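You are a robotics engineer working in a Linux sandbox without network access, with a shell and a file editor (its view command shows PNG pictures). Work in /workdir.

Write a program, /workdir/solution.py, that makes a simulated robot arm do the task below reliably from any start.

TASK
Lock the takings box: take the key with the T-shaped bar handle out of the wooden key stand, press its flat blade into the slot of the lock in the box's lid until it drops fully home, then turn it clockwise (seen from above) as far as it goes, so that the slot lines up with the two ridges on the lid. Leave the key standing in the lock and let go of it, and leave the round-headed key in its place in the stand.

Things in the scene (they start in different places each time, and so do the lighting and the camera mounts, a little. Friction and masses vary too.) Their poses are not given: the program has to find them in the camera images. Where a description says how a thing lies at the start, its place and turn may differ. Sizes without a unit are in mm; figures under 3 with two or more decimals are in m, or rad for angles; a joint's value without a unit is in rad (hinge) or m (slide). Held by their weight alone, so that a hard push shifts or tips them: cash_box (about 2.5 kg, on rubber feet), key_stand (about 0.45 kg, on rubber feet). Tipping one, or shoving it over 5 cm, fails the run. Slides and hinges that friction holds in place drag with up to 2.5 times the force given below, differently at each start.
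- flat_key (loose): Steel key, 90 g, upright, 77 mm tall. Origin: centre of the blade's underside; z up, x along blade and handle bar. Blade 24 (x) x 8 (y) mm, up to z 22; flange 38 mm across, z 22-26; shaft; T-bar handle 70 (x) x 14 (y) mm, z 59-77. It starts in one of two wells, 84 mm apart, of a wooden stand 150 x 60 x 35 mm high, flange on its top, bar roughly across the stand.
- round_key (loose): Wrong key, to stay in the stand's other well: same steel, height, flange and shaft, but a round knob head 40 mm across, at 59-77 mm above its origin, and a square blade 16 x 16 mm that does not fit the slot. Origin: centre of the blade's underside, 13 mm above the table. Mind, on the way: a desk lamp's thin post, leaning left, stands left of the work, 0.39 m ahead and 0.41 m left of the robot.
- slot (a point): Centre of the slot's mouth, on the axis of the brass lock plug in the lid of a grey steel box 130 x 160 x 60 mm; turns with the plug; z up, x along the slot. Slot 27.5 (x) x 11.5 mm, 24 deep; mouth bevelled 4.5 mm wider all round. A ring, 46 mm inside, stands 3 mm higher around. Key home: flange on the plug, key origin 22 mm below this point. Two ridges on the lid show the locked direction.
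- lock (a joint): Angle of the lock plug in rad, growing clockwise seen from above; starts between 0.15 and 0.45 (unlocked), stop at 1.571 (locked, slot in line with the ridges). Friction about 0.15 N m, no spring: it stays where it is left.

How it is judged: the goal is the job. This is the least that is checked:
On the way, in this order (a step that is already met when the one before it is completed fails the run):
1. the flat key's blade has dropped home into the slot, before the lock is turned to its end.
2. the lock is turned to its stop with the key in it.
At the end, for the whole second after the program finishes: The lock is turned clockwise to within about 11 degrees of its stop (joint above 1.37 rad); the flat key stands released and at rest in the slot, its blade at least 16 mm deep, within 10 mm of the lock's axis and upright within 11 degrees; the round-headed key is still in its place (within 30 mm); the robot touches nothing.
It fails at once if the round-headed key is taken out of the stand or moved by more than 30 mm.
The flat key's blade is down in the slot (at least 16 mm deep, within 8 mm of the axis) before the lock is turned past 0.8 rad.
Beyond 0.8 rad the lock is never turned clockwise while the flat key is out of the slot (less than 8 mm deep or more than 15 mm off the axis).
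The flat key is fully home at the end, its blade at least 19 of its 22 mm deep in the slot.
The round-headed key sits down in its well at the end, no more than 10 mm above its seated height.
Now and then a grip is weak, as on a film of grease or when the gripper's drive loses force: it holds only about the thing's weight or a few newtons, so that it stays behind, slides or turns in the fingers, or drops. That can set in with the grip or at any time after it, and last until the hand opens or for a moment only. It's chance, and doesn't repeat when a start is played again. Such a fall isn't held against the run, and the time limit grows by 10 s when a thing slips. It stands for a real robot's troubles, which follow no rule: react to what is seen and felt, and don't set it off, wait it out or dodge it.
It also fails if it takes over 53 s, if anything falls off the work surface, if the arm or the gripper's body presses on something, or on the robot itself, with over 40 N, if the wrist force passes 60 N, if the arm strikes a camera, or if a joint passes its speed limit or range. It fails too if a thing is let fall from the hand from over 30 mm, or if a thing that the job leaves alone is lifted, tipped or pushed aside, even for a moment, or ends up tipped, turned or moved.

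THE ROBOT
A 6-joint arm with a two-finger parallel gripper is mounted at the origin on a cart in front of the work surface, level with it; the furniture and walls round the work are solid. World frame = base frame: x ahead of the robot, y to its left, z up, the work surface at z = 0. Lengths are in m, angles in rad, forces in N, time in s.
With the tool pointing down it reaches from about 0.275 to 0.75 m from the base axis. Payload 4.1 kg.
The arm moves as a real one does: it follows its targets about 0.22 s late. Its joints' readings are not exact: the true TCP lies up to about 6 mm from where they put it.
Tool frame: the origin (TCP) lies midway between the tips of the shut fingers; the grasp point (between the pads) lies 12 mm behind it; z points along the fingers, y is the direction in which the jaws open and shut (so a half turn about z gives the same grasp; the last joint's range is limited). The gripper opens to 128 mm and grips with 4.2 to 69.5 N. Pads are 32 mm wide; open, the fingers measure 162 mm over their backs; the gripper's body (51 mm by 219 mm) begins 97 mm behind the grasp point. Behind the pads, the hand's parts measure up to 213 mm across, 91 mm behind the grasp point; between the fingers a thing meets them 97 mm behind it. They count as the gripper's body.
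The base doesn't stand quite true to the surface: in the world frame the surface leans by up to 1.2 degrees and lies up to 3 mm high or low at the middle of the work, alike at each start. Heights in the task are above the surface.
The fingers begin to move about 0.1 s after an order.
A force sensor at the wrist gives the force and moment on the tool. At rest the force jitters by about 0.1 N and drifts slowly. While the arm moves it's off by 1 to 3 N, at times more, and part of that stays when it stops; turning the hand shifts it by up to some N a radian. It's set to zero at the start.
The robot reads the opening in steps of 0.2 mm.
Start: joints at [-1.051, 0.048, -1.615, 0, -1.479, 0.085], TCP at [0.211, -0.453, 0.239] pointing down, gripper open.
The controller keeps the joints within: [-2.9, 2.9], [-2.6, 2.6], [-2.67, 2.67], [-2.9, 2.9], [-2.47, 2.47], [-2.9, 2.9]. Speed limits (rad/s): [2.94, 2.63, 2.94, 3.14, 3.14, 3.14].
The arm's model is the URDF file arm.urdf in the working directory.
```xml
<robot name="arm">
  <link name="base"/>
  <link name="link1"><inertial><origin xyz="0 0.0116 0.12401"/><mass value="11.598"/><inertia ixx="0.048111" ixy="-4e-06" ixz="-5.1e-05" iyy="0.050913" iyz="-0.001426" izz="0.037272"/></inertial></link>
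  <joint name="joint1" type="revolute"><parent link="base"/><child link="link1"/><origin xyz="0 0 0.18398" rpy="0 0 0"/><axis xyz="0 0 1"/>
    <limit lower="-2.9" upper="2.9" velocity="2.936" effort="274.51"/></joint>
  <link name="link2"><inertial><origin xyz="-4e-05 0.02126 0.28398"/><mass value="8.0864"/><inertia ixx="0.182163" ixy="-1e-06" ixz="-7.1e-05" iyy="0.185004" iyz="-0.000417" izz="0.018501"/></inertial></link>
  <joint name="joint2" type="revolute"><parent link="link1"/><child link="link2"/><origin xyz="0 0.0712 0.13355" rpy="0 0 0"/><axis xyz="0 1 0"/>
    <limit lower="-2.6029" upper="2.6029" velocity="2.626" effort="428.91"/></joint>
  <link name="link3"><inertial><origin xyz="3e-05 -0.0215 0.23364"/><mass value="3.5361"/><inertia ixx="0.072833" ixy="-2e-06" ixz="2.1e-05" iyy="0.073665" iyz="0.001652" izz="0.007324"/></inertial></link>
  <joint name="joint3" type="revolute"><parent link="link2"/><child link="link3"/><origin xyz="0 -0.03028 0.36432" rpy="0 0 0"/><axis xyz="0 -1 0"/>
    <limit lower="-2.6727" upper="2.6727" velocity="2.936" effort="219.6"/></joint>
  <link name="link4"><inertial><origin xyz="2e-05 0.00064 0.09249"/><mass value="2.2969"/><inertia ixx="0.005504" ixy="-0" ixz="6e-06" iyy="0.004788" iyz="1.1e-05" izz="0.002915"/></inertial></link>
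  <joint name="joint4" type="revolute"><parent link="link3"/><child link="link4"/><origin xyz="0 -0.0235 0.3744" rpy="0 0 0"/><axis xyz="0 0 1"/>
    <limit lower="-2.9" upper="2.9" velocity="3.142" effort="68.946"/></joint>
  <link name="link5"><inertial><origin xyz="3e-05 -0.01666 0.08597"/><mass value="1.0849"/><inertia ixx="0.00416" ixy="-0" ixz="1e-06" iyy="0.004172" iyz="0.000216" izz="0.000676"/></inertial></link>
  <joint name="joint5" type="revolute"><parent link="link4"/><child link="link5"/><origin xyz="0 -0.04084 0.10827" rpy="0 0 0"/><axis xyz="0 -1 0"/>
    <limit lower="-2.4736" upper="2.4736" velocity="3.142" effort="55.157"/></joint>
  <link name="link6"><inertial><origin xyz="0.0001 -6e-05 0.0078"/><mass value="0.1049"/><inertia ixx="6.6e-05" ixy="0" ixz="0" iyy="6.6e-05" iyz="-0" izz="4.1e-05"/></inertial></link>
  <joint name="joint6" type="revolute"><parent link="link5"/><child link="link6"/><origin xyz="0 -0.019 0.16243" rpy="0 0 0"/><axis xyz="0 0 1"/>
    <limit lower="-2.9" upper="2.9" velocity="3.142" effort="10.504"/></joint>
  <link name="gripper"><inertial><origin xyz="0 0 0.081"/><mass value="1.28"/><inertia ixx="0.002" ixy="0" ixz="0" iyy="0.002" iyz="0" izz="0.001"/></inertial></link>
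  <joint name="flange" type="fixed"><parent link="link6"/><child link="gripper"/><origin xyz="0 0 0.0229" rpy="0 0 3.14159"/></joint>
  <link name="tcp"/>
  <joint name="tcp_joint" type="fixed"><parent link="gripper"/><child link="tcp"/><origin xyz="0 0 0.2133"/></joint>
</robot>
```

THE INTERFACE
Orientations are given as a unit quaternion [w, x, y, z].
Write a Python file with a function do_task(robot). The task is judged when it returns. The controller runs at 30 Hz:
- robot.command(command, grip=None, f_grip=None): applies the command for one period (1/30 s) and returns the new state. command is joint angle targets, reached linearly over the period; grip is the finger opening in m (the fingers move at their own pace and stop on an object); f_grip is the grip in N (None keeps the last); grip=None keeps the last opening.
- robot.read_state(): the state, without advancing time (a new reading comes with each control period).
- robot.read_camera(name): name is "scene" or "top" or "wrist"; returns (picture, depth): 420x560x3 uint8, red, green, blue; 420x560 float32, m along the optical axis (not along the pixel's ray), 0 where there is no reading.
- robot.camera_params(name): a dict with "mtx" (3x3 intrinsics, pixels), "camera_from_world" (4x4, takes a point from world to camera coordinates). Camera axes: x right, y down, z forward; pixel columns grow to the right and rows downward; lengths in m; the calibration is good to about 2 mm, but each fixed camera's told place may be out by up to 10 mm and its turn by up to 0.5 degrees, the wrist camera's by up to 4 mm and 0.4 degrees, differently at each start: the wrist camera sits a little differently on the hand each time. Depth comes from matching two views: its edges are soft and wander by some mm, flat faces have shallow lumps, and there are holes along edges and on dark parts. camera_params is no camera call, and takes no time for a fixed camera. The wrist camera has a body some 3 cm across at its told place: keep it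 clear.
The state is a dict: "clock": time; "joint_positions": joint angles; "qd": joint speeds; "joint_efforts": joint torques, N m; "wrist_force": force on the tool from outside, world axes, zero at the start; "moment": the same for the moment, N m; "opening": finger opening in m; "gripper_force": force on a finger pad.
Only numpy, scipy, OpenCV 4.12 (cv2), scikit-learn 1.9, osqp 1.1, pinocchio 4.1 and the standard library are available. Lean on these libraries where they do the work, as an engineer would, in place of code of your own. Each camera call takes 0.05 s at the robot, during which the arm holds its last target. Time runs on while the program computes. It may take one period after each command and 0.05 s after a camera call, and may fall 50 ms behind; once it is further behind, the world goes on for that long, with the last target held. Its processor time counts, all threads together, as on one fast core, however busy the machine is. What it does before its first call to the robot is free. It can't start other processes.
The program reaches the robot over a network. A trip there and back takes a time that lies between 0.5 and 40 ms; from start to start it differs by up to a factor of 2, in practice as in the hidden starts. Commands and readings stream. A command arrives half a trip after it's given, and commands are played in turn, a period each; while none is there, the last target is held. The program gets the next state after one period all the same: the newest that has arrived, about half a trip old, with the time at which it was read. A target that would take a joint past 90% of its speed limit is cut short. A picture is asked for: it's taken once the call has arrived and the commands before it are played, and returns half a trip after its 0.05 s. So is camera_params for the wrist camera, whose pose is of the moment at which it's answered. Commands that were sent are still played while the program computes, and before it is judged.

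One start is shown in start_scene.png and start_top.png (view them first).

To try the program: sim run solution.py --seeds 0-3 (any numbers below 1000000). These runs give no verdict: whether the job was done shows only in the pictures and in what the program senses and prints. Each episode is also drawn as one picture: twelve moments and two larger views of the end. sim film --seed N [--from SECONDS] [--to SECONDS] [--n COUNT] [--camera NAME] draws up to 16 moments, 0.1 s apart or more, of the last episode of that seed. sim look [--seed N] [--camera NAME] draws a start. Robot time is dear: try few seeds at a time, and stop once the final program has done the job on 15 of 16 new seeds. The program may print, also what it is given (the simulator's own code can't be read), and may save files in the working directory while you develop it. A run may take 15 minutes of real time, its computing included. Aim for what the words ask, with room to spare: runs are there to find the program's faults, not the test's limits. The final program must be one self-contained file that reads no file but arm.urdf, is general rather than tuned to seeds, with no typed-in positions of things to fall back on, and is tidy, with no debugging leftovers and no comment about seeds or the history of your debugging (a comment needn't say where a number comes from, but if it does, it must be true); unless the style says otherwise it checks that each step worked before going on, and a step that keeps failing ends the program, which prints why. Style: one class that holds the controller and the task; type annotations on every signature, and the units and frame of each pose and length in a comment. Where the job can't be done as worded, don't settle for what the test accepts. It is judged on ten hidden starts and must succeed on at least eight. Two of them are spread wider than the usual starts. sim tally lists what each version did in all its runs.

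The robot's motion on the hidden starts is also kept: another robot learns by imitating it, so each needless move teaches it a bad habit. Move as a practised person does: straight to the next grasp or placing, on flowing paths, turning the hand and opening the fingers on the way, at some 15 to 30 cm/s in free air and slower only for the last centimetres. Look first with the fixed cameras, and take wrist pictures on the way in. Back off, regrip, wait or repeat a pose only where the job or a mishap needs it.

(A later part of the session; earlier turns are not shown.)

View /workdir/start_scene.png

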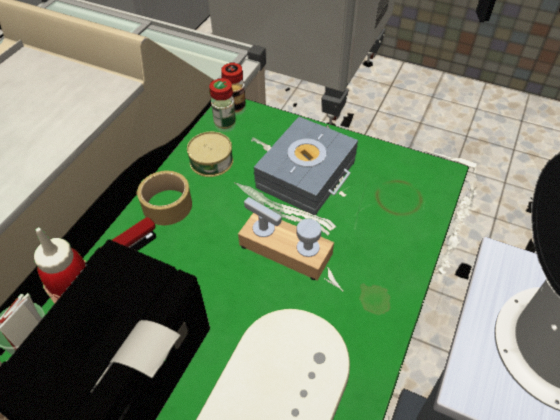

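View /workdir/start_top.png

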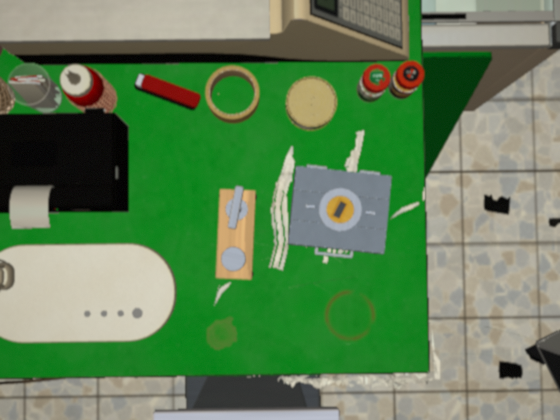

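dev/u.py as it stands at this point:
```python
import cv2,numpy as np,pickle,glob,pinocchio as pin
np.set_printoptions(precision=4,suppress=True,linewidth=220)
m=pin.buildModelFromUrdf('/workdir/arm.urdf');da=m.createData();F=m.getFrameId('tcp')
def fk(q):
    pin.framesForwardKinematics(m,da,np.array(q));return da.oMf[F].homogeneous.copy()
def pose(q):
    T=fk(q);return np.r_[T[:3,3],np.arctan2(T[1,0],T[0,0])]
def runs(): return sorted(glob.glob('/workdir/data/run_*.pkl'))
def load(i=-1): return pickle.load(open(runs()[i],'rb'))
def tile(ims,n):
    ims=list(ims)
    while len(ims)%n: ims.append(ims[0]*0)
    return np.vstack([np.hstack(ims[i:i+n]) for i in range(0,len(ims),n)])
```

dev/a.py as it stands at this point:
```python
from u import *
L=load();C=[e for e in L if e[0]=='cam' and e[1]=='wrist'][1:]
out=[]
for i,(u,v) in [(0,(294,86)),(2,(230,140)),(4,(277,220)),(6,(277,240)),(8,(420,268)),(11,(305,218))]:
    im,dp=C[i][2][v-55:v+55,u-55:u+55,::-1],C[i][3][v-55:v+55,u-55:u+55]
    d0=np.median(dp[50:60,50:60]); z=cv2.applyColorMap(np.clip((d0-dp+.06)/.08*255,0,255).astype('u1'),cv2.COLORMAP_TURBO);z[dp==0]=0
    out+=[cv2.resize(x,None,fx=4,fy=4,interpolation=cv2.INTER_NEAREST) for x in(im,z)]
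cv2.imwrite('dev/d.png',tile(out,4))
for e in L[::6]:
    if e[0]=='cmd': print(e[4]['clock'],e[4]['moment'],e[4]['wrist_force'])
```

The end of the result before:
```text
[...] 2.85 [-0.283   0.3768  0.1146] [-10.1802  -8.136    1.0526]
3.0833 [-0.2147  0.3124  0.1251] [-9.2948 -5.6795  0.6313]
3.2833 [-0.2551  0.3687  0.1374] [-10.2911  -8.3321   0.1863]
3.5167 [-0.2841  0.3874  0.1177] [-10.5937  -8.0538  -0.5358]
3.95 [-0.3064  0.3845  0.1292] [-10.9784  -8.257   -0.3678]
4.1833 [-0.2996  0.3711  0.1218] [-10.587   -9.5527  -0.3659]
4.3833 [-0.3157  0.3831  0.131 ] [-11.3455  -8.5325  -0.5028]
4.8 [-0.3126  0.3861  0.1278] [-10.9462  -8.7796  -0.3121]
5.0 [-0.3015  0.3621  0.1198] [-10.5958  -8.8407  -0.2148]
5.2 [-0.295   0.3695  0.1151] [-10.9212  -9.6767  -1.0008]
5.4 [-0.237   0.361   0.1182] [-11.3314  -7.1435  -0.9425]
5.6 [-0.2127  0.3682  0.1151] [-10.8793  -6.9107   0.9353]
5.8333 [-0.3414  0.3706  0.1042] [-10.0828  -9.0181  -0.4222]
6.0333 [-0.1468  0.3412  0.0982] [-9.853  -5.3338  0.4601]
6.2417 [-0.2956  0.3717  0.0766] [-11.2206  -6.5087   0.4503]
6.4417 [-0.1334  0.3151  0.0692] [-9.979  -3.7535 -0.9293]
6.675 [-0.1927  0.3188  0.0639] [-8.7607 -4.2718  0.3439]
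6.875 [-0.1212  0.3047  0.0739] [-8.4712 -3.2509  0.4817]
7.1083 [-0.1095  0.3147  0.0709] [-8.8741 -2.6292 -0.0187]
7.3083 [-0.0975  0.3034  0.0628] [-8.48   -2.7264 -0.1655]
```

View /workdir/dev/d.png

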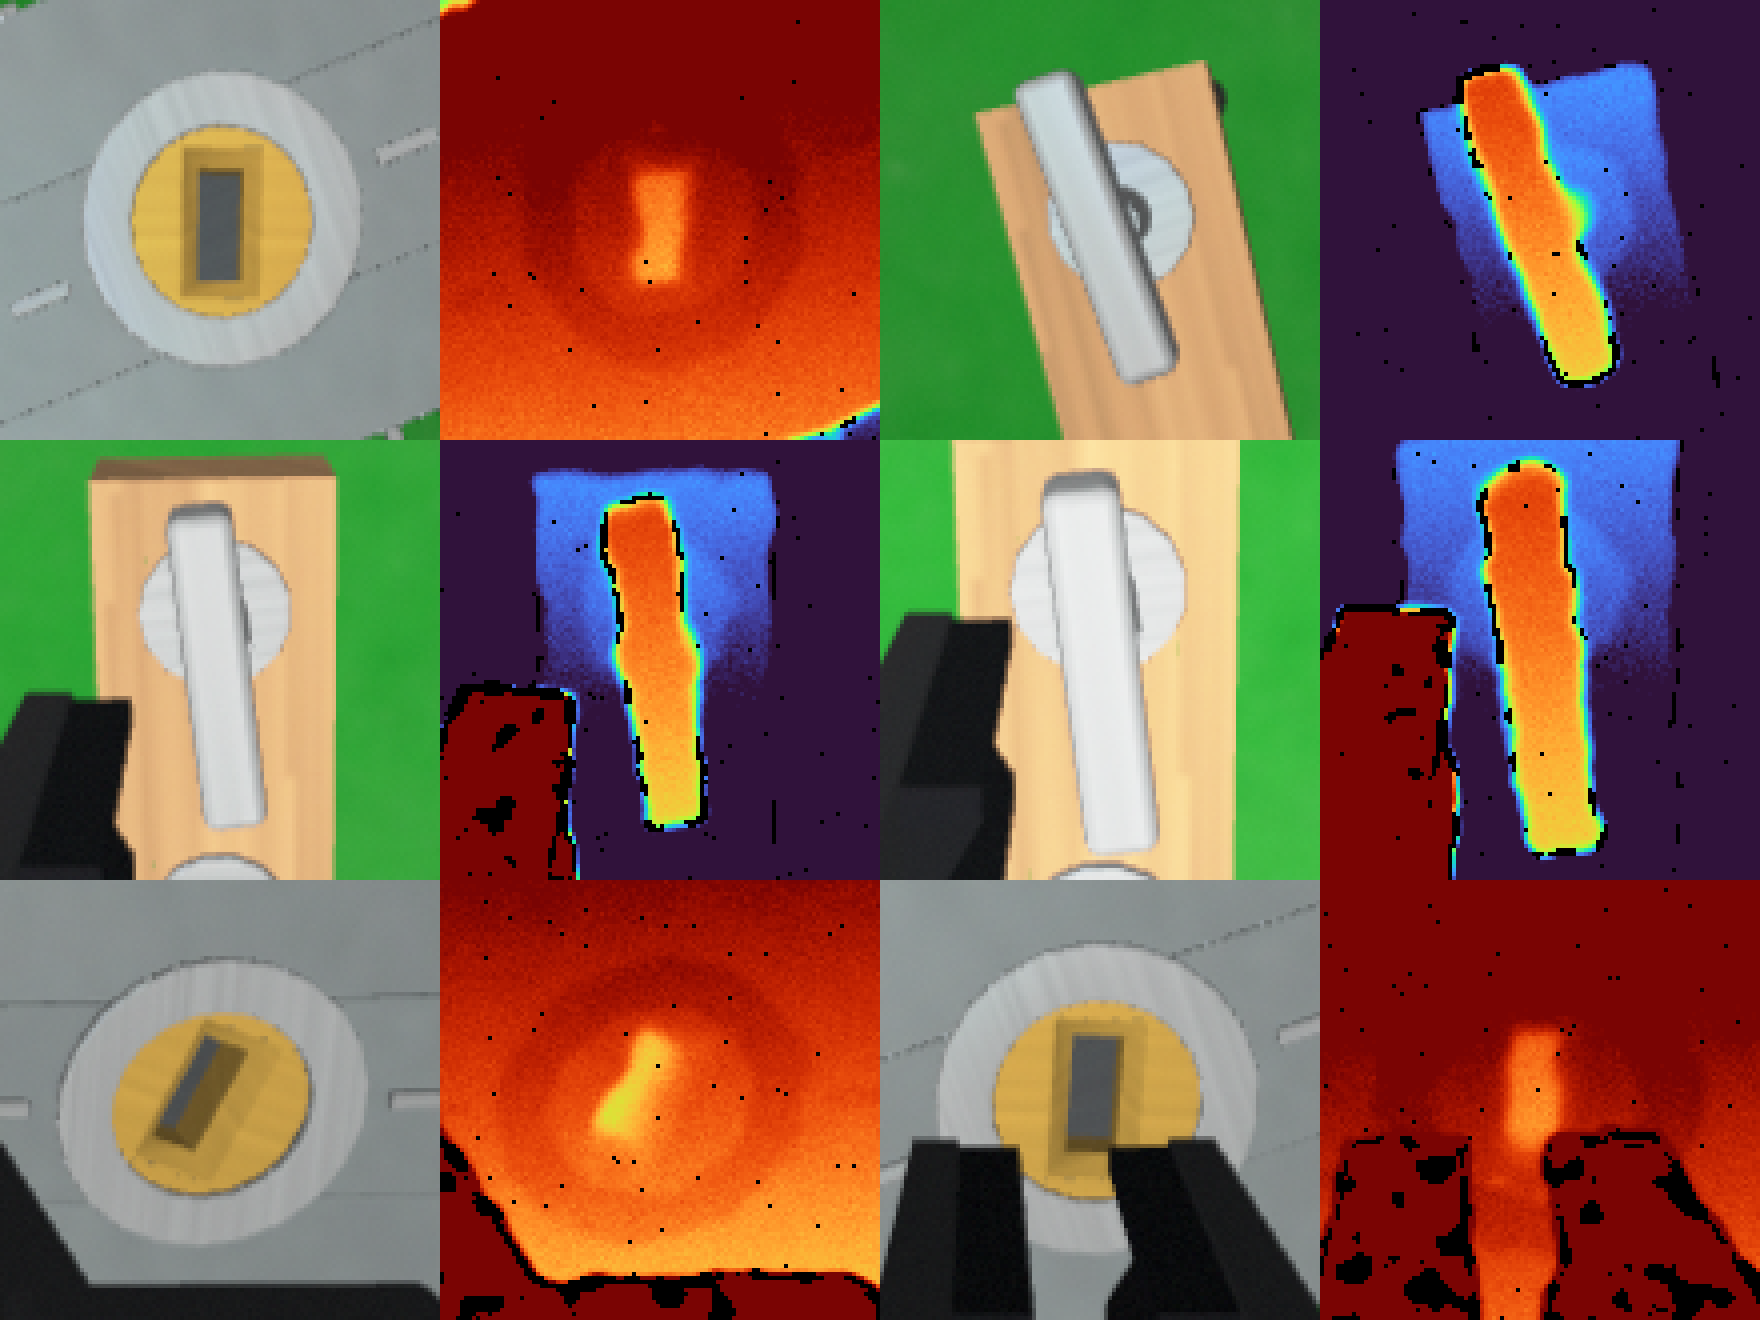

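```bash
cd /workdir; cat > dev/a.py <<'E'
from u import *
from scipy.optimize import least_squares
L=load()
S=[e[4] for e in L if e[0] in('cmd','cam')]+[e[3] for e in L if e[0]=='par'];S.sort(key=lambda s:s['clock'])
t=np.array([s['clock'] for s in S]);Q=np.array([s['joint_positions'] for s in S])
qa=lambda x:np.array([np.interp(x,t,Q[:,i]) for i in range(6)])
P=[e for e in L if e[0]=='par' and e[1]=='wrist']
H=np.linalg.inv(fk(P[0][3]['joint_positions']))@np.linalg.inv(P[0][2]['camera_from_world']);K=P[0][2]['mtx']
for p in P: print(np.linalg.inv(fk(p[3]['joint_positions']))@np.linalg.inv(p[2]['camera_from_world'])[:,3])
C=[e for e in L if e[0]=='cam' and e[1]=='wrist'][1:]
for i,(u0,v0) in [(0,(294,86)),(1,(395,155)),(2,(450,266)),(8,(420,268)),(11,(305,218))]:
    im,dp=C[i][2],C[i][3];hsv=cv2.cvtColor(im,cv2.COLOR_RGB2HSV)
    mk=((hsv[...,1]>80)&(hsv[...,0]>10)&(hsv[...,0]<35)).astype('u1');r=np.zeros_like(mk);cv2.circle(r,(u0,v0),36,1,-1)
    h=cv2.convexHull(cv2.findNonZero(mk&r));f=np.zeros_like(mk);cv2.fillConvexPoly(f,h,1);M=cv2.moments(f);u,v=M['m10']/M['m00'],M['m01']/M['m00']
    o=[]
    for dt in(0,.025,.05):
        T=fk(qa(C[i][4]['clock']-dt))@H
        vv,uu=np.nonzero((mk&r)&(dp>0));d=dp[vv,uu];W=np.c_[(uu-K[0,2])/K[0,0]*d,(vv-K[1,2])/K[0,0]*d,d]@T[:3,:3].T+T[:3,3];z=np.percentile(W[:,2],65)
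        ray=T[:3,:3]@[(u-K[0,2])/K[0,0],(v-K[1,2])/K[0,0],1];o.append(T[:3,3]+ray*(z-T[2,3])/ray[2])
    print(i,*o,np.median(hsv[(mk&r)>0],0))
# lag model
c=[e for e in L if e[0]=='cmd'];tc=np.array([e[4]['clock'] for e in c]);qc=np.array([e[1] for e in c])
tt=np.arange(0,7.5,.002);ks=np.ravel(np.c_[tc-1/30+1e-6,tc]);vs=np.stack([np.vstack([qc[:1],qc[:-1]]),qc],1).reshape(-1,6)
from scipy.signal import lfilter
def res(p,j):
    x=np.interp(tt-p[0],ks,vs[:,j])-vs[0,j]
    for T in p[1:]: a=np.exp(-.002/T);x=lfilter([1-a],[1,-a],x)
    return np.interp(t,tt,x)+vs[0,j]-Q[:,j]
for j in (0,1,2,4,5):
    r=least_squares(res,[.05,.1,.04],args=(j,),bounds=(.001,1));print(j,r.x,r.fun.std())
E
python dev/a.py
```

```text
[ 0.0771 -0.011  -0.1922  1.    ]
[ 0.0771 -0.011  -0.1922  1.    ]
[ 0.0771 -0.011  -0.1922  1.    ]
[ 0.0771 -0.011  -0.1922  1.    ]
[ 0.0771 -0.011  -0.1922  1.    ]
0 [ 0.5383 -0.1409  0.0536] [ 0.534  -0.1491  0.0546] [ 0.5297 -0.1571  0.0556] [ 21. 160. 215.]
1 [ 0.5403 -0.1449  0.0533] [ 0.5346 -0.1517  0.0542] [ 0.5289 -0.1583  0.0551] [ 20. 162. 196.]
2 [ 0.5423 -0.1493  0.0535] [ 0.5353 -0.1548  0.0541] [ 0.5282 -0.1602  0.0546] [ 20. 161. 210.]
8 [ 0.5219 -0.1698  0.055 ] [ 0.5251 -0.1645  0.0551] [ 0.5282 -0.1592  0.0551] [ 20. 163. 191.]
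11 [ 0.5294 -0.1567  0.0562] [ 0.5294 -0.1567  0.0562] [ 0.5294 -0.1567  0.0562] [ 20. 162. 202.]
0 [0.086  0.0841 0.0582] 0.0007115857507585229
1 [0.1276 0.056  0.056 ] 0.0016264837282913198
2 [0.116  0.0968 0.0238] 0.0012763998886290123
4 [0.0576 0.0878 0.0878] 0.0006649271647174528
5 [0.0541 0.1125 0.0652] 0.00011983077972532139
```

```bash
cd /workdir; cat > solution.py <<'E'
"""Lock the takings box: take the T-handled key from its stand, insert it and turn it.

Units are m, rad, N and s throughout. Frames:
  surface: the world frame turned by the surface's measured lean, so that z is normal to it.
  tool:    origin at the TCP, z along the fingers, y along the jaws' travel.
  key:     origin under the blade's centre, z up the shaft, x along blade and bar.
A "pose" is [x, y, z, yaw, pitch, roll] in the surface frame; a tool pose with no pitch or roll
points straight down. A "frame" or an "a_from_b" is a 4x4 transform.
"""
from __future__ import annotations

from collections import deque
from itertools import product
from pathlib import Path
from types import SimpleNamespace
from typing import Any, Callable

import cv2
import numpy as np
import pinocchio as pin
from scipy.optimize import least_squares
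from scipy.spatial.transform import Rotation

Array = np.ndarray
View = SimpleNamespace  # one camera picture with its calibration, see BoxLocker.look

PERIOD = 1 / 30  # s, one command
EXPOSURE = 0.05  # s from taking a picture to the state that comes with it
ARM_LAG = 0.22  # s
DOWN = np.diag([1.0, -1.0, -1.0, 1.0])  # the half turn that points the tool down

# The key; m, key frame.
KEY_HEIGHT = 0.077
BAR_HALF = np.array([0.035, 0.007, 0.009])
BAR_Z = 0.068
BAR_ROUNDING = 0.002
BLADE_HALF = np.array([0.012, 0.004, 0.011])
BLADE_LENGTH = 0.022
FLANGE_RADIUS = 0.019
FLANGE_Z = (0.022, 0.026)
SHAFT_RADIUS = 0.006
GRASP_Z = 0.057  # the TCP's place when the bar is held

# Stand and box; m, heights above the surface.
HEAD_HEIGHT = 0.090  # the top of a key in the stand
WELL_SPACING = 0.084
LID_HEIGHT = 0.060
LID_AREA = 0.130 * 0.160  # m^2
PLUG_RADIUS = 0.0227  # the brass that shows inside the ring
RING_HEIGHT = 0.003  # above the lid
SLOT_TO_RIDGES = (1.571 - 0.45, 1.571 - 0.15)  # rad, clockwise, at the start
BACKLASH = 0.15  # rad that the blade turns from the slot's middle before it drives the plug

# Motion and grip.
TRAVEL_SPEED = 0.28  # m/s
TURN_RATE = 1.1  # rad/s
APPROACH_OPENING = 0.056  # m
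GRIP_FORCE = 40.0  # N
HOVER = 0.030  # m of the blade's tip above the slot's mouth before it goes down
ATTEMPTS = 5


class BoxLocker:
    """Controller, perception and task."""

    def __init__(self, robot: Any) -> None:
        cv2.setNumThreads(1)
        self.robot = robot
        self.model = pin.buildModelFromUrdf("arm.urdf")
        self.data = self.model.createData()
        self.tcp = self.model.getFrameId("tcp")
        self.surface_from_world = np.eye(4)
        self.state = robot.read_state()
        self.joints = np.array(self.state["joint_positions"])  # rad, the last target
        self.grip = float(self.state["opening"])  # m, the ordered opening
        self.goal = self.tool_pose()  # tool pose at which the running strokes end
        self.strokes: list[SimpleNamespace] = []
        wrist = robot.camera_params("wrist")
        self.wrist_mtx = wrist["mtx"]
        self.tool_from_camera = np.linalg.inv(wrist["camera_from_world"] @ self.tool_frame())
        # The force sensor's offset: a vector that turns with the tool, plus a remainder.
        self.start_rotation = self.tool_frame()[:3, :3]
        self.offset_normal = np.eye(3)
        self.offset_sum = np.zeros(3)
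        self.remainders: deque[Array] = deque(maxlen=8)
        self.in_free_air = True
        # What is known of the scene; m and rad, surface frame.
        self.slot = np.zeros(3)  # the centre of the slot's mouth
        self.slot_yaw = 0.0
        self.locked_yaw = 0.0  # the ridges' direction, clockwise of slot_yaw
        self.round_key = np.zeros(2)
        self.tool_from_key = np.eye(4)

    # ---------------------------------------------------------------- geometry

    @staticmethod
    def frame(pose: Array) -> Array:
        """The transform of a pose."""
        frame = np.eye(4)
        frame[:3, :3] = pin.rpy.rpyToMatrix(pose[5], pose[4], pose[3])
        frame[:3, 3] = pose[:3]
        return frame

    @staticmethod
    def pose(frame: Array) -> Array:
        """The pose of a transform."""
        return np.r_[frame[:3, 3], pin.rpy.matrixToRpy(frame[:3, :3])[::-1]]

    @staticmethod
    def apply(frame: Array, points: Array) -> Array:
        """Points (..., 3) taken through a transform."""
        return points @ frame[:3, :3].T + frame[:3, 3]

    @staticmethod
    def nearest_half_turn(yaw: float, reference: float) -> float:
        """The direction of the same line that is nearest to the reference; rad."""
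        return reference + (yaw - reference + np.pi / 2) % np.pi - np.pi / 2

    def tool_frame(self, joints: Array | None = None) -> Array:
        """surface_from_tool at the given joint angles, or at the measured ones."""
        joints = self.state["joint_positions"] if joints is None else joints
        pin.framesForwardKinematics(self.model, self.data, np.asarray(joints, float))
        return self.surface_from_world @ self.data.oMf[self.tcp].homogeneous

    def tool_pose(self) -> Array:
        """The measured tool pose."""
        return self.pose(self.tool_frame() @ DOWN)

    def solve_joints(self, pose: Array, joints: Array) -> Array:
        """Joint angles for a tool pose, by Newton steps from nearby ones."""
        target = pin.SE3(np.linalg.inv(self.surface_from_world) @ self.frame(pose) @ DOWN)
        for _ in range(10):
            pin.framesForwardKinematics(self.model, self.data, joints)
            error = pin.log6(self.data.oMf[self.tcp].actInv(target)).vector
            if np.abs(error).max() < 1e-6:
                return joints
            jacobian = pin.computeFrameJacobian(self.model, self.data, joints, self.tcp)
            joints = joints + np.linalg.solve(jacobian, error)
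        raise RuntimeError(f"the tool pose {pose.round(3)} is out of reach")

    # ---------------------------------------------------------------- motion

    def move(self, goal: Array, speed: float = TRAVEL_SPEED, ramp: float = 0.4,
             delay: float = 0.0, duration: float | None = None) -> float:
        """Add a smooth stroke from the last goal to a new tool pose; returns its end, s from now.

        Strokes that overlap in time add up, which rounds corners and blends in corrections.
        """
        change = goal - self.goal
        if duration is None:
            cruise = max(np.linalg.norm(change[:3]) / speed, np.abs(change[3:]).max() / TURN_RATE)
            duration = max(cruise, ramp) + ramp
        self.strokes.append(SimpleNamespace(
            change=change, time=-delay, duration=duration, ramp=min(ramp, duration / 2)))
        self.goal = np.array(goal)
        return delay + duration

    def shifted(self, **changes: float) -> Array:
        """The goal with some of x, y, z (m), yaw, pitch, roll (rad) replaced."""
        names = ("x", "y", "z", "yaw", "pitch", "roll")
        return np.array([changes.get(name, value) for name, value in zip(names, self.goal)])

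    def target(self) -> Array:
        """The tool pose that the running strokes have reached."""
        pose = self.goal.copy()
        for stroke in self.strokes:
            cruise = stroke.duration - stroke.ramp
            times = np.array([stroke.time, stroke.time - cruise])
            phase = np.clip(times / stroke.ramp, 0, 1)
            covered = stroke.ramp * (phase**3 - phase**4 / 2) + np.maximum(times - stroke.ramp, 0)
            pose -= stroke.change * (1 - (covered[0] - covered[1]) / cruise)
        return pose

    def time_left(self) -> float:
        """Seconds until the last stroke ends."""
        return max((stroke.duration - stroke.time for stroke in self.strokes), default=0.0)

    def step(self) -> None:
        """Advance the strokes by one period and command the result."""
        for stroke in self.strokes:
            stroke.time += PERIOD
        self.strokes = [stroke for stroke in self.strokes if stroke.time < stroke.duration]
        self.joints = self.solve_joints(self.target(), self.joints)
        self.state = self.robot.command(self.joints, grip=self.grip, f_grip=GRIP_FORCE)
        if self.in_free_air:
            self.learn_offset()
        print("D %.2f" % self.state["clock"], (self.tool_pose()[:4] * 1000).round(1), ((self.target() - self.tool_pose())[:4] * 1000).round(1), self.load().round(2), round(self.state["opening"] * 1000, 1), round(self.state["gripper_force"], 1)) if not self.in_free_air else None  # DEBUG

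    def run_until(self, done: Callable[[], bool], timeout: float = 8.0) -> bool:
        """Step until the condition holds; False if the time runs out first."""
        for _ in range(round(timeout / PERIOD)):
            if done():
                return True
            self.step()
        return done()

    def wait(self, seconds: float) -> None:
        """Keep stepping for a time."""
        self.run_until(lambda: False, seconds)

    def distance_left(self, axes: slice = slice(0, 3)) -> float:
        """How far the measured TCP is from the goal along some axes; m."""
        return float(np.linalg.norm((self.goal - self.tool_pose())[axes]))

    # ---------------------------------------------------------------- force

    def learn_offset(self) -> None:
        """Update the force sensor's offset from a reading taken in free air."""
        turned = self.tool_frame()[:3, :3] - self.start_rotation
        self.offset_normal += turned.T @ turned
        self.offset_sum += turned.T @ self.state["wrist_force"]
        self.remainders.append(np.r_[self.state["wrist_force"], self.state["moment"][2], turned.ravel()])

    def load(self) -> Array:
        """Contact force on the tool (N) and its moment about the vertical (N m); surface axes."""
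        tare = np.mean(self.remainders, axis=0)
        turned = self.tool_frame()[:3, :3] - self.start_rotation - tare[4:].reshape(3, 3)
        offset = turned @ np.linalg.solve(self.offset_normal, self.offset_sum)
        return np.r_[self.state["wrist_force"] - offset, self.state["moment"][2]] - tare[:4]

    @staticmethod
    def excess(load: Array, deadband: float) -> Array:
        """What is left of a load vector once its length is cut by the dead band."""
        return load * max(0.0, 1 - deadband / max(np.linalg.norm(load), 1e-9))

    # ---------------------------------------------------------------- pictures

    def look(self, camera: str = "wrist") -> View:
        """Take a picture; the wrist camera's place is interpolated to the moment it was taken."""
        before = self.state
        picture, depth = self.robot.read_camera(camera)
        self.state = after = self.robot.read_state()
        if camera == "wrist":
            share = max(0.0, 1 - EXPOSURE / max(after["clock"] - before["clock"], EXPOSURE))
            tool = self.tool_frame(
                (1 - share) * before["joint_positions"] + share * after["joint_positions"])
            return self.make_view(picture, depth, self.wrist_mtx, tool @ self.tool_from_camera)
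        params = self.robot.camera_params(camera)
        frame = self.surface_from_world @ np.linalg.inv(params["camera_from_world"])
        return self.make_view(picture, depth, params["mtx"], frame)

    def make_view(self, picture: Array, depth: Array, mtx: Array, frame: Array) -> View:
        """Bundle a picture with surface_from_camera and each pixel's point (NaN if unknown)."""
        rows, columns = np.indices(depth.shape, dtype=np.float32)
        reach = np.where(depth > 0, depth, np.float32("nan"))
        local = cv2.merge([(columns - float(mtx[0, 2])) / float(mtx[0, 0]) * reach,
                           (rows - float(mtx[1, 2])) / float(mtx[1, 1]) * reach, reach])
        hsv = cv2.cvtColor(picture, cv2.COLOR_RGB2HSV)
        lit = hsv[..., 2] > 55
        return View(picture=picture, depth=depth, mtx=mtx, frame=frame,
                    points=cv2.transform(local, frame[:3]),
                    grey=lit & (hsv[..., 1] < 55), coloured=lit & (hsv[..., 1] >= 55))

    def project(self, view: View, points: Array) -> Array:
        """Pixels (column, row) of points in the surface frame."""
        pixels = self.apply(np.linalg.inv(view.frame), points) @ view.mtx.T
        return pixels[..., :2] / pixels[..., 2:]

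    def sample(self, view: View, points: Array) -> Array:
        """The picture's colours at a grid of points in the surface frame."""
        pixels = self.project(view, points).astype(np.float32)
        return cv2.remap(view.picture, pixels, None, cv2.INTER_LINEAR).astype(np.float32)

    @staticmethod
    def blobs(view: View, mask: Array, min_pixels: int) -> list[Array]:
        """The points of each connected part of a mask; m, surface frame."""
        _, labels, stats, _ = cv2.connectedComponentsWithStats(mask.astype(np.uint8))
        found = []
        for label, (left, top, width, height, area) in enumerate(stats):
            if label and area >= min_pixels:
                window = np.s_[top:top + height, left:left + width]
                points = view.points[window][labels[window] == label]
                found.append(points[np.isfinite(points[:, 2])])
        return found

    @staticmethod
    def outline(points: Array) -> tuple[Array, float, float, float]:
        """Centre (m), yaw (rad), length and width (m) of a patch of points seen from above."""
        centre = points[:, :2].mean(axis=0, dtype=float)
        variances, axes = np.linalg.eigh(np.cov(points[:, :2].T))
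        width, length = np.sqrt(12 * np.maximum(variances, 0))
        return centre, float(np.arctan2(axes[1, 1], axes[0, 1])), length, width

    # ---------------------------------------------------------------- finding things

    def survey(self) -> Array:
        """Find surface, lock and keys with the top camera; returns the flat key's pose."""
        view = self.level(self.look("top"))
        height = view.points[..., 2]
        pixel_area = (view.frame[2, 3] / view.mtx[0, 0]) ** 2  # m^2
        kernel = np.ones((7, 7), np.uint8)
        level = cv2.medianBlur((np.abs(height - LID_HEIGHT) < 0.013).astype(np.uint8), 5)
        lids = self.blobs(view, cv2.morphologyEx(level, cv2.MORPH_OPEN, kernel),
                          int(0.6 * LID_AREA / pixel_area))
        for lid in lids:
            self.slot = np.r_[self.outline(lid)[0], LID_HEIGHT]
            if self.find_plug(view) and self.find_directions(view):
                break
        else:
            raise RuntimeError("the box's lock was not found")

        heads = [self.outline(blob) for blob in self.blobs(
            view, view.grey & (height > HEAD_HEIGHT - 0.028), int(3e-4 / pixel_area))
            if abs(np.percentile(blob[:, 2], 90) - HEAD_HEIGHT) < 0.018]
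        pairs = [(abs(np.linalg.norm(bar[0] - knob[0]) - WELL_SPACING), bar, knob)
                 for bar, knob in product(heads, heads)
                 if 2 * bar[3] < bar[2] < 0.09 and knob[2] < min(1.6 * knob[3], 0.055)]
        if not pairs or min(pair[0] for pair in pairs) > 0.02:
            raise RuntimeError("the two keys were not found in their stand")
        _, bar, knob = min(pairs, key=lambda pair: pair[0])
        self.round_key = knob[0]
        return np.r_[bar[0], HEAD_HEIGHT - KEY_HEIGHT, bar[1], 0, 0]

    def level(self, view: View) -> View:
        """Set the surface frame from a fixed camera's view, and restate the view in that frame."""
        points = view.points[::4, ::4].reshape(-1, 3).astype(float)
        radius = np.hypot(points[:, 0], points[:, 1])
        points = points[(np.abs(points[:, 2]) < 0.03) & (radius > 0.3) & (radius < 0.75)]
        middle = points[:, :2].mean(axis=0)
        basis = np.c_[points[:, :2] - middle, np.ones(len(points))]
        plane = np.array([0, 0, np.median(points[:, 2])])
        for band in (0.012, 0.008, 0.006, 0.006):
            near = np.abs(basis @ plane - points[:, 2]) < band
            plane = np.linalg.lstsq(basis[near], points[near, 2], rcond=None)[0]
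        lean = Rotation.from_rotvec([-plane[1], plane[0], 0]).as_matrix()
        self.surface_from_world[:3, :3] = lean
        self.surface_from_world[2, 3] = -lean[2, :2] @ middle
        self.start_rotation = lean @ self.start_rotation
        self.goal = self.tool_pose()
        frame = self.surface_from_world @ view.frame
        frame[2, 3] -= plane[2]  # the camera's told height is less certain than the surface's
        return self.make_view(view.picture, view.depth, view.mtx, frame)

    def plan_grid(self, centre: Array, half_size: float, pitch: float) -> Array:
        """A level square grid of points round a centre, x along the columns; m, surface frame."""
        steps = np.arange(-half_size, half_size + pitch / 2, pitch)
        return centre + np.dstack([*np.meshgrid(steps, steps), np.zeros((len(steps),) * 2)])

    def find_plug(self, view: View) -> bool:
        """Refine the slot's place from the lid's depth and the visible rim of the brass plug."""
        points = view.points[::2, ::2][view.grey[::2, ::2]]
        radius = np.linalg.norm(points[:, :2] - self.slot[:2], axis=1)
        lid = points[(radius > 0.038) & (radius < 0.06)
                     & (np.abs(points[:, 2] - self.slot[2]) < 0.018), 2]
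        if len(lid) < 50:
            return False
        mouth = float(np.median(lid))
        grid = self.plan_grid(np.r_[self.slot[:2], mouth + RING_HEIGHT / 2], 0.045, 0.0005)
        colours = self.sample(view, grid)
        yellow = np.minimum(colours[..., 0], colours[..., 1]) - colours[..., 2]
        yellow -= np.median(yellow)
        brass = (yellow > max(0.5 * np.percentile(yellow, 99), 15)).astype(np.uint8)
        brass = cv2.morphologyEx(brass, cv2.MORPH_OPEN, np.ones((3, 3), np.uint8))
        contours = cv2.findContours(brass, cv2.RETR_EXTERNAL, cv2.CHAIN_APPROX_NONE)[0]
        if not contours:
            return False
        edge = np.vstack(contours)[:, 0]
        hull = cv2.convexHull(edge)
        edge = edge[[cv2.pointPolygonTest(hull, (float(u), float(v)), True) < 1.2 for u, v in edge]]
        rim = grid[edge[:, 1], edge[:, 0], :2]
        fit = least_squares(lambda centre: np.linalg.norm(rim - centre, axis=1) - PLUG_RADIUS + 0.0003,
                            self.slot[:2], loss="cauchy", f_scale=0.0007, x_scale=0.001, max_nfev=40)
        print("plug", fit.x.round(4), round(mouth, 4), np.sum(np.abs(fit.fun) < 0.001), len(rim), np.median(fit.fun).round(5))  # DEBUG
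        if np.sum(np.abs(fit.fun) < 0.001) < 50:
            return False
        self.slot = np.r_[fit.x, mouth]
        return True

    def find_directions(self, view: View) -> bool:
        """Measure the directions of the slot and of the ridges in a clear view of the lock."""
        grid = self.plan_grid(self.slot, 0.021, 0.0005)
        offsets = (grid[..., 0] - self.slot[0]) + 1j * (grid[..., 1] - self.slot[1])
        red = cv2.GaussianBlur(self.sample(view, grid)[..., 0], (0, 0), 1.5)
        inside = np.abs(offsets) < 0.019
        slope = (cv2.Scharr(red, -1, 1, 0) + 1j * cv2.Scharr(red, -1, 0, 1))[inside]
        edges = np.angle(np.sum(slope**4 / (np.abs(slope) ** 2 + 1e-6))) / 4
        dark = offsets[inside][red[inside] < np.percentile(red[inside], 25)]
        rough = np.angle(np.sum((dark - dark.mean()) ** 2)) / 2
        slot_yaw = rough + (edges - rough + np.pi / 4) % (np.pi / 2) - np.pi / 4

        turns = np.arange(SLOT_TO_RIDGES[0] - 0.25, SLOT_TO_RIDGES[1] + 0.25, 0.005)
        radii = np.outer([-1, 1], np.arange(0.042, 0.053, 0.001)).ravel()
        spokes = np.outer(radii, np.exp(1j * (slot_yaw - turns)))
        points = self.slot + np.dstack([spokes.real, spokes.imag, np.full(spokes.shape, 0.001)])
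        profile = self.sample(view, points).mean(axis=(0, 2))
        profile = cv2.GaussianBlur(profile - np.median(profile), (0, 0), 4).ravel()
        turn = turns[np.argmax(profile)]
        print("dirs", round(slot_yaw, 3), round(rough, 3), round(turn, 3), round(slot_yaw - turn, 3), profile.max().round(1))  # DEBUG
        if profile.max() < 2 or not SLOT_TO_RIDGES[0] - 0.12 < turn < SLOT_TO_RIDGES[1] + 0.12:
            return False
        # Of the slot's two directions, take the one that keeps the wrist near mid range.
        self.slot_yaw = self.nearest_half_turn(slot_yaw, np.arctan2(self.slot[1], self.slot[0]) + 0.3)
        self.locked_yaw = self.slot_yaw - turn
        return True

    def find_bar(self, view: View, key: Array) -> Array | None:
        """The pose of the upright key near the expected one, or None if no bar stands there."""
        offsets = view.points - np.float32(key[:3] + [0, 0, KEY_HEIGHT])
        near = (np.hypot(offsets[..., 0], offsets[..., 1]) < 0.06) & (np.abs(offsets[..., 2]) < 0.025)
        for blob in sorted(self.blobs(view, view.grey & near, 200), key=len, reverse=True):
            top = np.percentile(blob[:, 2], 75)
            centre, yaw, length, width = self.outline(blob[blob[:, 2] > top - 0.005])
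            if 0.05 < length < 0.085 and width < 0.022:
                guess = self.frame(np.r_[centre, top - KEY_HEIGHT, yaw, 0, 0])
                fitted = self.fit_key(view, guess, [4, 4, 4, 100, 10, 10])
                return None if fitted is None else self.pose(fitted)
        return None

    @staticmethod
    def key_distance(points: Array) -> Array:
        """Signed distance of points from the key's surface; m, key frame."""
        radius, z = np.hypot(points[:, 0], points[:, 1]), points[:, 2]
        return np.min([
            (np.abs(points - [0, 0, BAR_Z]) - BAR_HALF).max(axis=1),
            (np.abs(points - [0, 0, BLADE_HALF[2]]) - BLADE_HALF).max(axis=1),
            np.max([radius - FLANGE_RADIUS, FLANGE_Z[0] - z, z - FLANGE_Z[1]], axis=0),
            np.max([radius - SHAFT_RADIUS, FLANGE_Z[1] - z, z - BAR_Z], axis=0)], axis=0)

    @staticmethod
    def key_parts() -> list[tuple[Array, float]]:
        """The key as convex parts: corners (key frame) and a rounding radius; m."""
        signs = np.array(list(product((-1, 1), repeat=3)))
        circle = np.exp(2j * np.pi * np.arange(20) / 20)
        cylinders = [np.array([(radius * c.real, radius * c.imag, z) for c in circle for z in ends])
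                     for radius, ends in ((FLANGE_RADIUS, FLANGE_Z), (SHAFT_RADIUS, (FLANGE_Z[1], BAR_Z)))]
        return [(signs * (BAR_HALF - BAR_ROUNDING) + [0, 0, BAR_Z], BAR_ROUNDING),
                (signs * BLADE_HALF + [0, 0, BLADE_HALF[2]], 0.0), *((c, 0.0) for c in cylinders)]

    def fit_key(self, view: View, guess: Array, leeway: list[float]) -> Array | None:
        """Fit surface_from_key to the depth on the key and to its outline against colour.

        leeway: how far the guess may be out, along the key's x, y, z (mm) and about its
        z, y, x (mrad). Returns None if the picture does not bear the fit out.
        """
        parts = self.key_parts()
        pivot = self.frame(np.array([0, 0, BAR_Z, 0, 0, 0]))
        scale = np.array(leeway) / 1000
        start, unpivot = guess @ pivot, np.linalg.inv(pivot)
        pixel = np.linalg.norm(start[:3, 3] - view.frame[:3, 3]) / view.mtx[0, 0]  # m

        def outline_distance(key: Array, pixels: Array) -> Array:
            to_pixels = view.mtx @ (np.linalg.inv(view.frame) @ key)[:3]
            distances = []
            for corners, rounding in parts:
                image = corners @ to_pixels[:, :3].T + to_pixels[:, 3]
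                image = image[:, :2] / image[:, 2:]
                hull = image[cv2.convexHull(image.astype(np.float32), returnPoints=False)[:, 0]]
                sides = np.roll(hull, -1, axis=0) - hull
                normals = sides[:, ::-1] * [1, -1] / np.linalg.norm(sides, axis=1, keepdims=True)
                outside = pixels @ normals.T - np.sum(hull * normals, axis=1)
                distances.append(outside.max(axis=1) * pixel - rounding)
            return np.min(distances, axis=0)

        corners = self.project(view, self.apply(guess, np.vstack([part[0] for part in parts])))
        left, top = np.maximum(corners.min(axis=0) - 12, 0).astype(int)
        right, bottom = np.maximum(corners.max(axis=0) + 12, 0).astype(int)
        window = np.s_[top:bottom, left:right]
        grey, coloured, depth = view.grey[window], view.coloured[window], view.depth[window]
        if grey.sum() < 100:
            return None
        across = np.argwhere(grey[:, 1:] & coloured[:, :-1] | grey[:, :-1] & coloured[:, 1:])
        down = np.argwhere(grey[1:] & coloured[:-1] | grey[:-1] & coloured[1:])
        edge = np.vstack([across + [0, 0.5], down + [0.5, 0]])[:, ::-1] + [left, top]
        edge = edge[np.abs(outline_distance(guess, edge)) < 0.005][::2]
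        smooth = cv2.morphologyEx(depth, cv2.MORPH_GRADIENT, np.ones((3, 3), np.uint8)) < 0.004
        points = view.points[window][grey & smooth & (depth > 0)].astype(float)
        points = points[self.key_distance(self.apply(np.linalg.inv(guess), points)) < 0.008]
        if len(points) < 60:
            return None
        points = points[::len(points) // 120 + 1]

        def residuals(change: Array) -> Array:
            key = start @ self.frame(change * scale) @ unpivot
            return np.r_[self.key_distance(self.apply(np.linalg.inv(key), points)) / 0.0015,
                         outline_distance(key, edge) / 0.0007, np.tile(change, 3)]

        fit = least_squares(residuals, np.zeros(6), loss="cauchy", ftol=3e-3, max_nfev=12)
        print("key", (fit.x * leeway).round(1), len(points), len(edge), np.median(np.abs(fit.fun[:len(points)])).round(2), np.median(np.abs(fit.fun[len(points):])).round(2), fit.nfev)  # DEBUG
        if np.median(np.abs(fit.fun[:len(points)])) > 1.2:
            return None
        return start @ self.frame(fit.x * scale) @ unpivot

    # ---------------------------------------------------------------- the task

    def grasp_pose(self, key: Array, reference_yaw: float) -> Array:
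        """The tool pose that takes the bar of an upright key from above."""
        centre = self.apply(self.frame(key), np.array([0, 0, BAR_Z]))
        return np.r_[centre - [0, 0, BAR_Z - GRASP_Z], self.nearest_half_turn(key[3], reference_yaw), 0, 0]

    def holding(self) -> bool:
        """Whether the jaws are shut on the bar's thickness."""
        return abs(self.state["opening"] - 2 * BAR_HALF[1]) < 0.003

    def close(self) -> bool:
        """Shut the jaws; True once they bear on the bar."""
        self.grip = 0.0
        return self.run_until(lambda: self.holding() and self.state["gripper_force"] > 0.6 * GRIP_FORCE, 0.9)

    def reach_for_key(self, key: Array) -> None:
        """Go from the start to the key in the stand, viewing lock and key on the way."""
        grasp = self.grasp_pose(key, (np.arctan2(key[1], key[0]) + self.slot_yaw) / 2)
        heading = (grasp[:2] - self.goal[:2]) / np.linalg.norm(grasp[:2] - self.goal[:2])
        arrival = self.move(np.r_[grasp[:2], grasp[2] + 0.11, grasp[3:]], ramp=0.6)
        self.move(grasp, speed=0.15, ramp=0.55, delay=arrival - 0.45)
        self.grip = APPROACH_OPENING
        self.run_until(lambda: (self.slot[:2] - self.tool_pose()[:2]) @ heading < 0.08
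                       or self.distance_left(slice(0, 2)) < 0.1)
        view = self.look()
        if self.find_plug(view):
            self.find_directions(view)
        self.run_until(lambda: self.distance_left(slice(0, 2)) < 0.03)
        key = self.find_bar(self.look(), key)
        if key is None:
            raise RuntimeError("the wrist camera does not see the flat key")
        self.move(self.grasp_pose(key, grasp[3]), duration=max(self.time_left() - 0.2, 0.5))
        self.run_until(lambda: self.distance_left() < 0.004)
        self.tool_from_key = DOWN @ self.frame(np.array([0, 0, -GRASP_Z, 0, 0, 0]))

    def key_goal(self, depth: float) -> Array:
        """The tool pose that puts the held key's tip on the lock's axis, depth m below the mouth."""
        key = self.frame(np.r_[self.slot - [0, 0, depth], self.slot_yaw, 0, 0])
        return self.pose(key @ np.linalg.inv(self.tool_from_key) @ DOWN)

    def carry(self) -> bool:
        """Lift the key and bring it over the slot; False if it leaves the hand."""
        hover = self.key_goal(-HOVER)
        way, aside = hover[:2] - self.goal[:2], self.round_key - self.goal[:2]
        passing = np.linalg.norm(aside - way * np.clip(aside @ way / (way @ way), 0, 1))
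        extra = 0.02 if passing < 0.065 else 0.0  # m more, to clear the round key
        risen = self.move(self.shifted(z=hover[2] + extra), speed=0.2)
        arrival = self.move(np.r_[hover[:2], self.goal[2], hover[3:]], ramp=0.55, delay=risen - 0.4)
        self.move(hover, duration=0.6, delay=arrival - 0.6)
        self.run_until(lambda: self.distance_left() < 0.012 or not self.holding())
        if not self.holding():
            return False
        view = self.look()
        tool = view.frame @ np.linalg.inv(self.tool_from_camera)
        key = self.fit_key(view, tool @ self.tool_from_key, [4, 4, 4, 5, 30, 5])
        if key is None:
            return False
        self.tool_from_key = np.linalg.inv(tool) @ key
        self.find_plug(view)
        return True

    def insert(self) -> bool:
        """Press the blade home, giving way to side forces; True if it stops at full depth."""
        self.move(self.key_goal(-HOVER), duration=0.35)
        self.move(self.key_goal(-0.002), duration=0.7, ramp=0.3)
        home = self.key_goal(BLADE_LENGTH)[2]
        self.wait(0.4)
        self.in_free_air = False
        for _ in range(round(4.0 / PERIOD)):
            load = self.load()
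            if load[2] > 4 and self.tool_pose()[2] < home + 0.005:
                self.goal[2] = self.tool_pose()[2]
                return True
            if self.goal[2] < home - 0.006:
                return False
            speed = np.clip(3.0 * (self.goal[2] - home), 0.008, 0.03)
            self.goal[2] -= PERIOD * speed * np.clip(1 - load[2] / 8, -1, 1)
            self.goal[:2] += PERIOD * 0.0006 * self.excess(load[:2], 2.0)
            self.step()
        return False

    def turn(self) -> bool:
        """Turn the key clockwise until the stop is felt."""
        stop = self.locked_yaw - BACKLASH
        rate = 0.0
        self.goal[2] += 0.0005
        for _ in range(round(6.0 / PERIOD)):
            load = self.load()
            if load[3] > 0.7:
                self.goal[3] = self.tool_pose()[3]
                return abs(self.goal[3] - stop) < 0.15
            if self.goal[3] < stop - 0.25:
                return False
            rate = min(rate + 2.5 * PERIOD, np.clip(3.5 * (self.goal[3] - stop), 0.15, 0.9))
            self.goal[3] -= PERIOD * rate
            self.goal[:3] += PERIOD * 0.0006 * self.excess(load[:3], 3.0)
            self.step()
        return False

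    def run(self) -> None:
        """Do the job."""
        self.reach_for_key(self.survey())
        print("close", self.close())
        print("carry", self.carry(), self.pose(DOWN @ self.tool_from_key).round(4))
        ok = self.insert()
        print("insert", ok, self.key_goal(BLADE_LENGTH).round(4), self.tool_pose().round(4))
        if ok:
            print("turn", self.turn(), self.locked_yaw - BACKLASH, self.tool_pose().round(4))
        self.grip = 0.04
        self.run_until(lambda: self.state["opening"] > 0.022, 1.0)
        self.in_free_air = True
        self.wait(self.move(self.shifted(z=self.goal[2] + 0.06), speed=0.2))
        print(self.find_bar(self.look(), np.r_[self.slot - [0, 0, BLADE_LENGTH], 0, 0, 0]), self.slot)


def do_task(robot: Any) -> None:
    """Entry point."""
    try:
        BoxLocker(robot).run()
    except RuntimeError as reason:
        print(f"Stopped: {reason}.")
E
cat > dev/off.py <<'E'
import sys,time; sys.path.insert(0,'/workdir')
from u import *
import solution as S
class Fake:
    def __init__(s,L):
        s.L=L; s.st=[e for e in L if e[0]=='state'][0][1]
    def read_state(s): return s.st
    def camera_params(s,n): return [e for e in s.L if e[0]=='par' and e[1]==n][0][2]
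    def read_camera(s,n):
        e=s.next; s.st=e[4]; return e[2],e[3]
def setup(L):
    f=Fake(L);b=S.BoxLocker(f);f.next=[e for e in L if e[0]=='cam' and e[1]=='top'][0]
    t=time.process_time();k=b.survey();print('survey',k,b.slot,b.round_key,'%.3f'%(time.process_time()-t))
    V=[];prev=f.st
    for e in L:
        if e[0]=='cmd': prev=e[4]
        if e[0]=='cam':
            if e[1]=='wrist': b.state=prev;f.next=e;V.append(b.look())
            prev=e[4]
    return b,k,V
def draw(b,v,T,z=4,half=70):
    im=cv2.resize(v.picture[...,::-1],None,fx=z,fy=z,interpolation=cv2.INTER_CUBIC)
    for c,r in b.key_parts():
        p=(b.project(v,b.apply(T,c))+.5)*z-.5
        cv2.polylines(im,[cv2.convexHull(p.round().astype('i4'))],True,(0,0,255),1)
    a=np.linspace(0,6.283,60);p=(b.project(v,b.slot+np.c_[S.PLUG_RADIUS*np.cos(a),S.PLUG_RADIUS*np.sin(a),a*0+.0015])+.5)*z-.5
    cv2.polylines(im,[p.round().astype('i4')],True,(255,0,0),1)
    c=b.project(v,b.apply(T,np.array([0,0,.05])))*z
    return cv2.getRectSubPix(im,(2*half*z,2*half*z),(float(c[0]),float(c[1])))
E
cat > dev/a.py <<'E'
from off import *
b,k,V=setup(load());ims=[]
for i in(1,2,3,9,10,12):
    t=time.process_time();print(i,b.find_plug(V[i]) and b.find_directions(V[i]),time.process_time()-t)
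for i in range(2,8):
    t=time.process_time();p=b.find_bar(V[i],k);print(i,p,time.process_time()-t)
    if p is not None: ims.append(draw(b,V[i],b.frame(p)))
cv2.imwrite('dev/d.png',tile(ims,3))
E
python dev/a.py
```

View /workdir/dev/d.png

```text
plug [ 0.5378 -0.1556] 0.058 248 248 -0.00037
dirs -0.15 -0.156 1.176 -1.326 18.0
survey [ 0.5745  0.1064  0.013  -2.5192  0.      0.    ] [ 0.5378 -0.1556  0.058 ] [0.507  0.0596] 0.132
plug [ 0.5299 -0.1559] 0.0571 257 257 0.00023
dirs -0.141 -0.156 1.186 -1.327 18.4
1 True 0.02415128200000005
plug [ 0.5293 -0.1567] 0.0566 259 259 0.00013
dirs -0.139 -0.142 1.186 -1.325 16.2
2 True 0.01841483700000035
plug [ 0.5289 -0.1579] 0.0564 255 256 -0.00012
dirs -0.135 -0.135 1.186 -1.321 14.6
3 True 0.017246966000000086
plug [ 0.5291 -0.1573] 0.0568 257 257 -1e-05
dirs -0.133 -0.133 1.191 -1.324 11.5
9 True 0.01687246500000006
plug [ 0.5296 -0.1564] 0.0571 195 196 0.00012
dirs -0.054 -0.368 1.266 -1.32 14.0
10 True 0.01927149799999972
plug [ 0.5297 -0.156 ] 0.0572 211 211 0.00017
dirs -0.103 0.203 1.626 -1.729 6.5
12 False 0.018717646999999893
key [ -1.6  -1.9  -0.2  10.7  -2.9 -20.2] 119 153 0.35 0.34 10
2 [ 0.5649  0.1082  0.0107 -2.4186 -0.0029 -0.0202] 0.09511956399999999
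key [ 1.2 -0.7 -0.2 11.3 -3.7 -8.4] 120 129 0.35 0.25 7
3 [ 0.5653  0.1064  0.0103 -2.424  -0.0037 -0.0084] 0.06664908000000036
key [ 3.  -0.3 -0.2 -7.4 -1.3 -7.9] 119 117 0.29 0.35 5
4 [ 0.565   0.1056  0.0099 -2.4229 -0.0013 -0.0079] 0.054404538
key [ 4.6 -0.1 -0.2 -0.2 -0.2 -6.9] 112 124 0.34 0.32 5
5 [ 0.5651  0.1054  0.0099 -2.4257 -0.0002 -0.0069] 0.054752519
key [ 4.1 -0.3 -0.3  1.4  0.4 -6.5] 120 137 0.31 0.32 4
6 [ 0.5652  0.1054  0.0101 -2.4244  0.0004 -0.0065] 0.04936761400000034
key [ 4.1 -0.2 -0.3  4.7 -0.4 -6.5] 116 156 0.32 0.31 5
7 [ 0.5652  0.1052  0.0101 -2.4265 -0.0004 -0.0065] 0.06110245400000025
```

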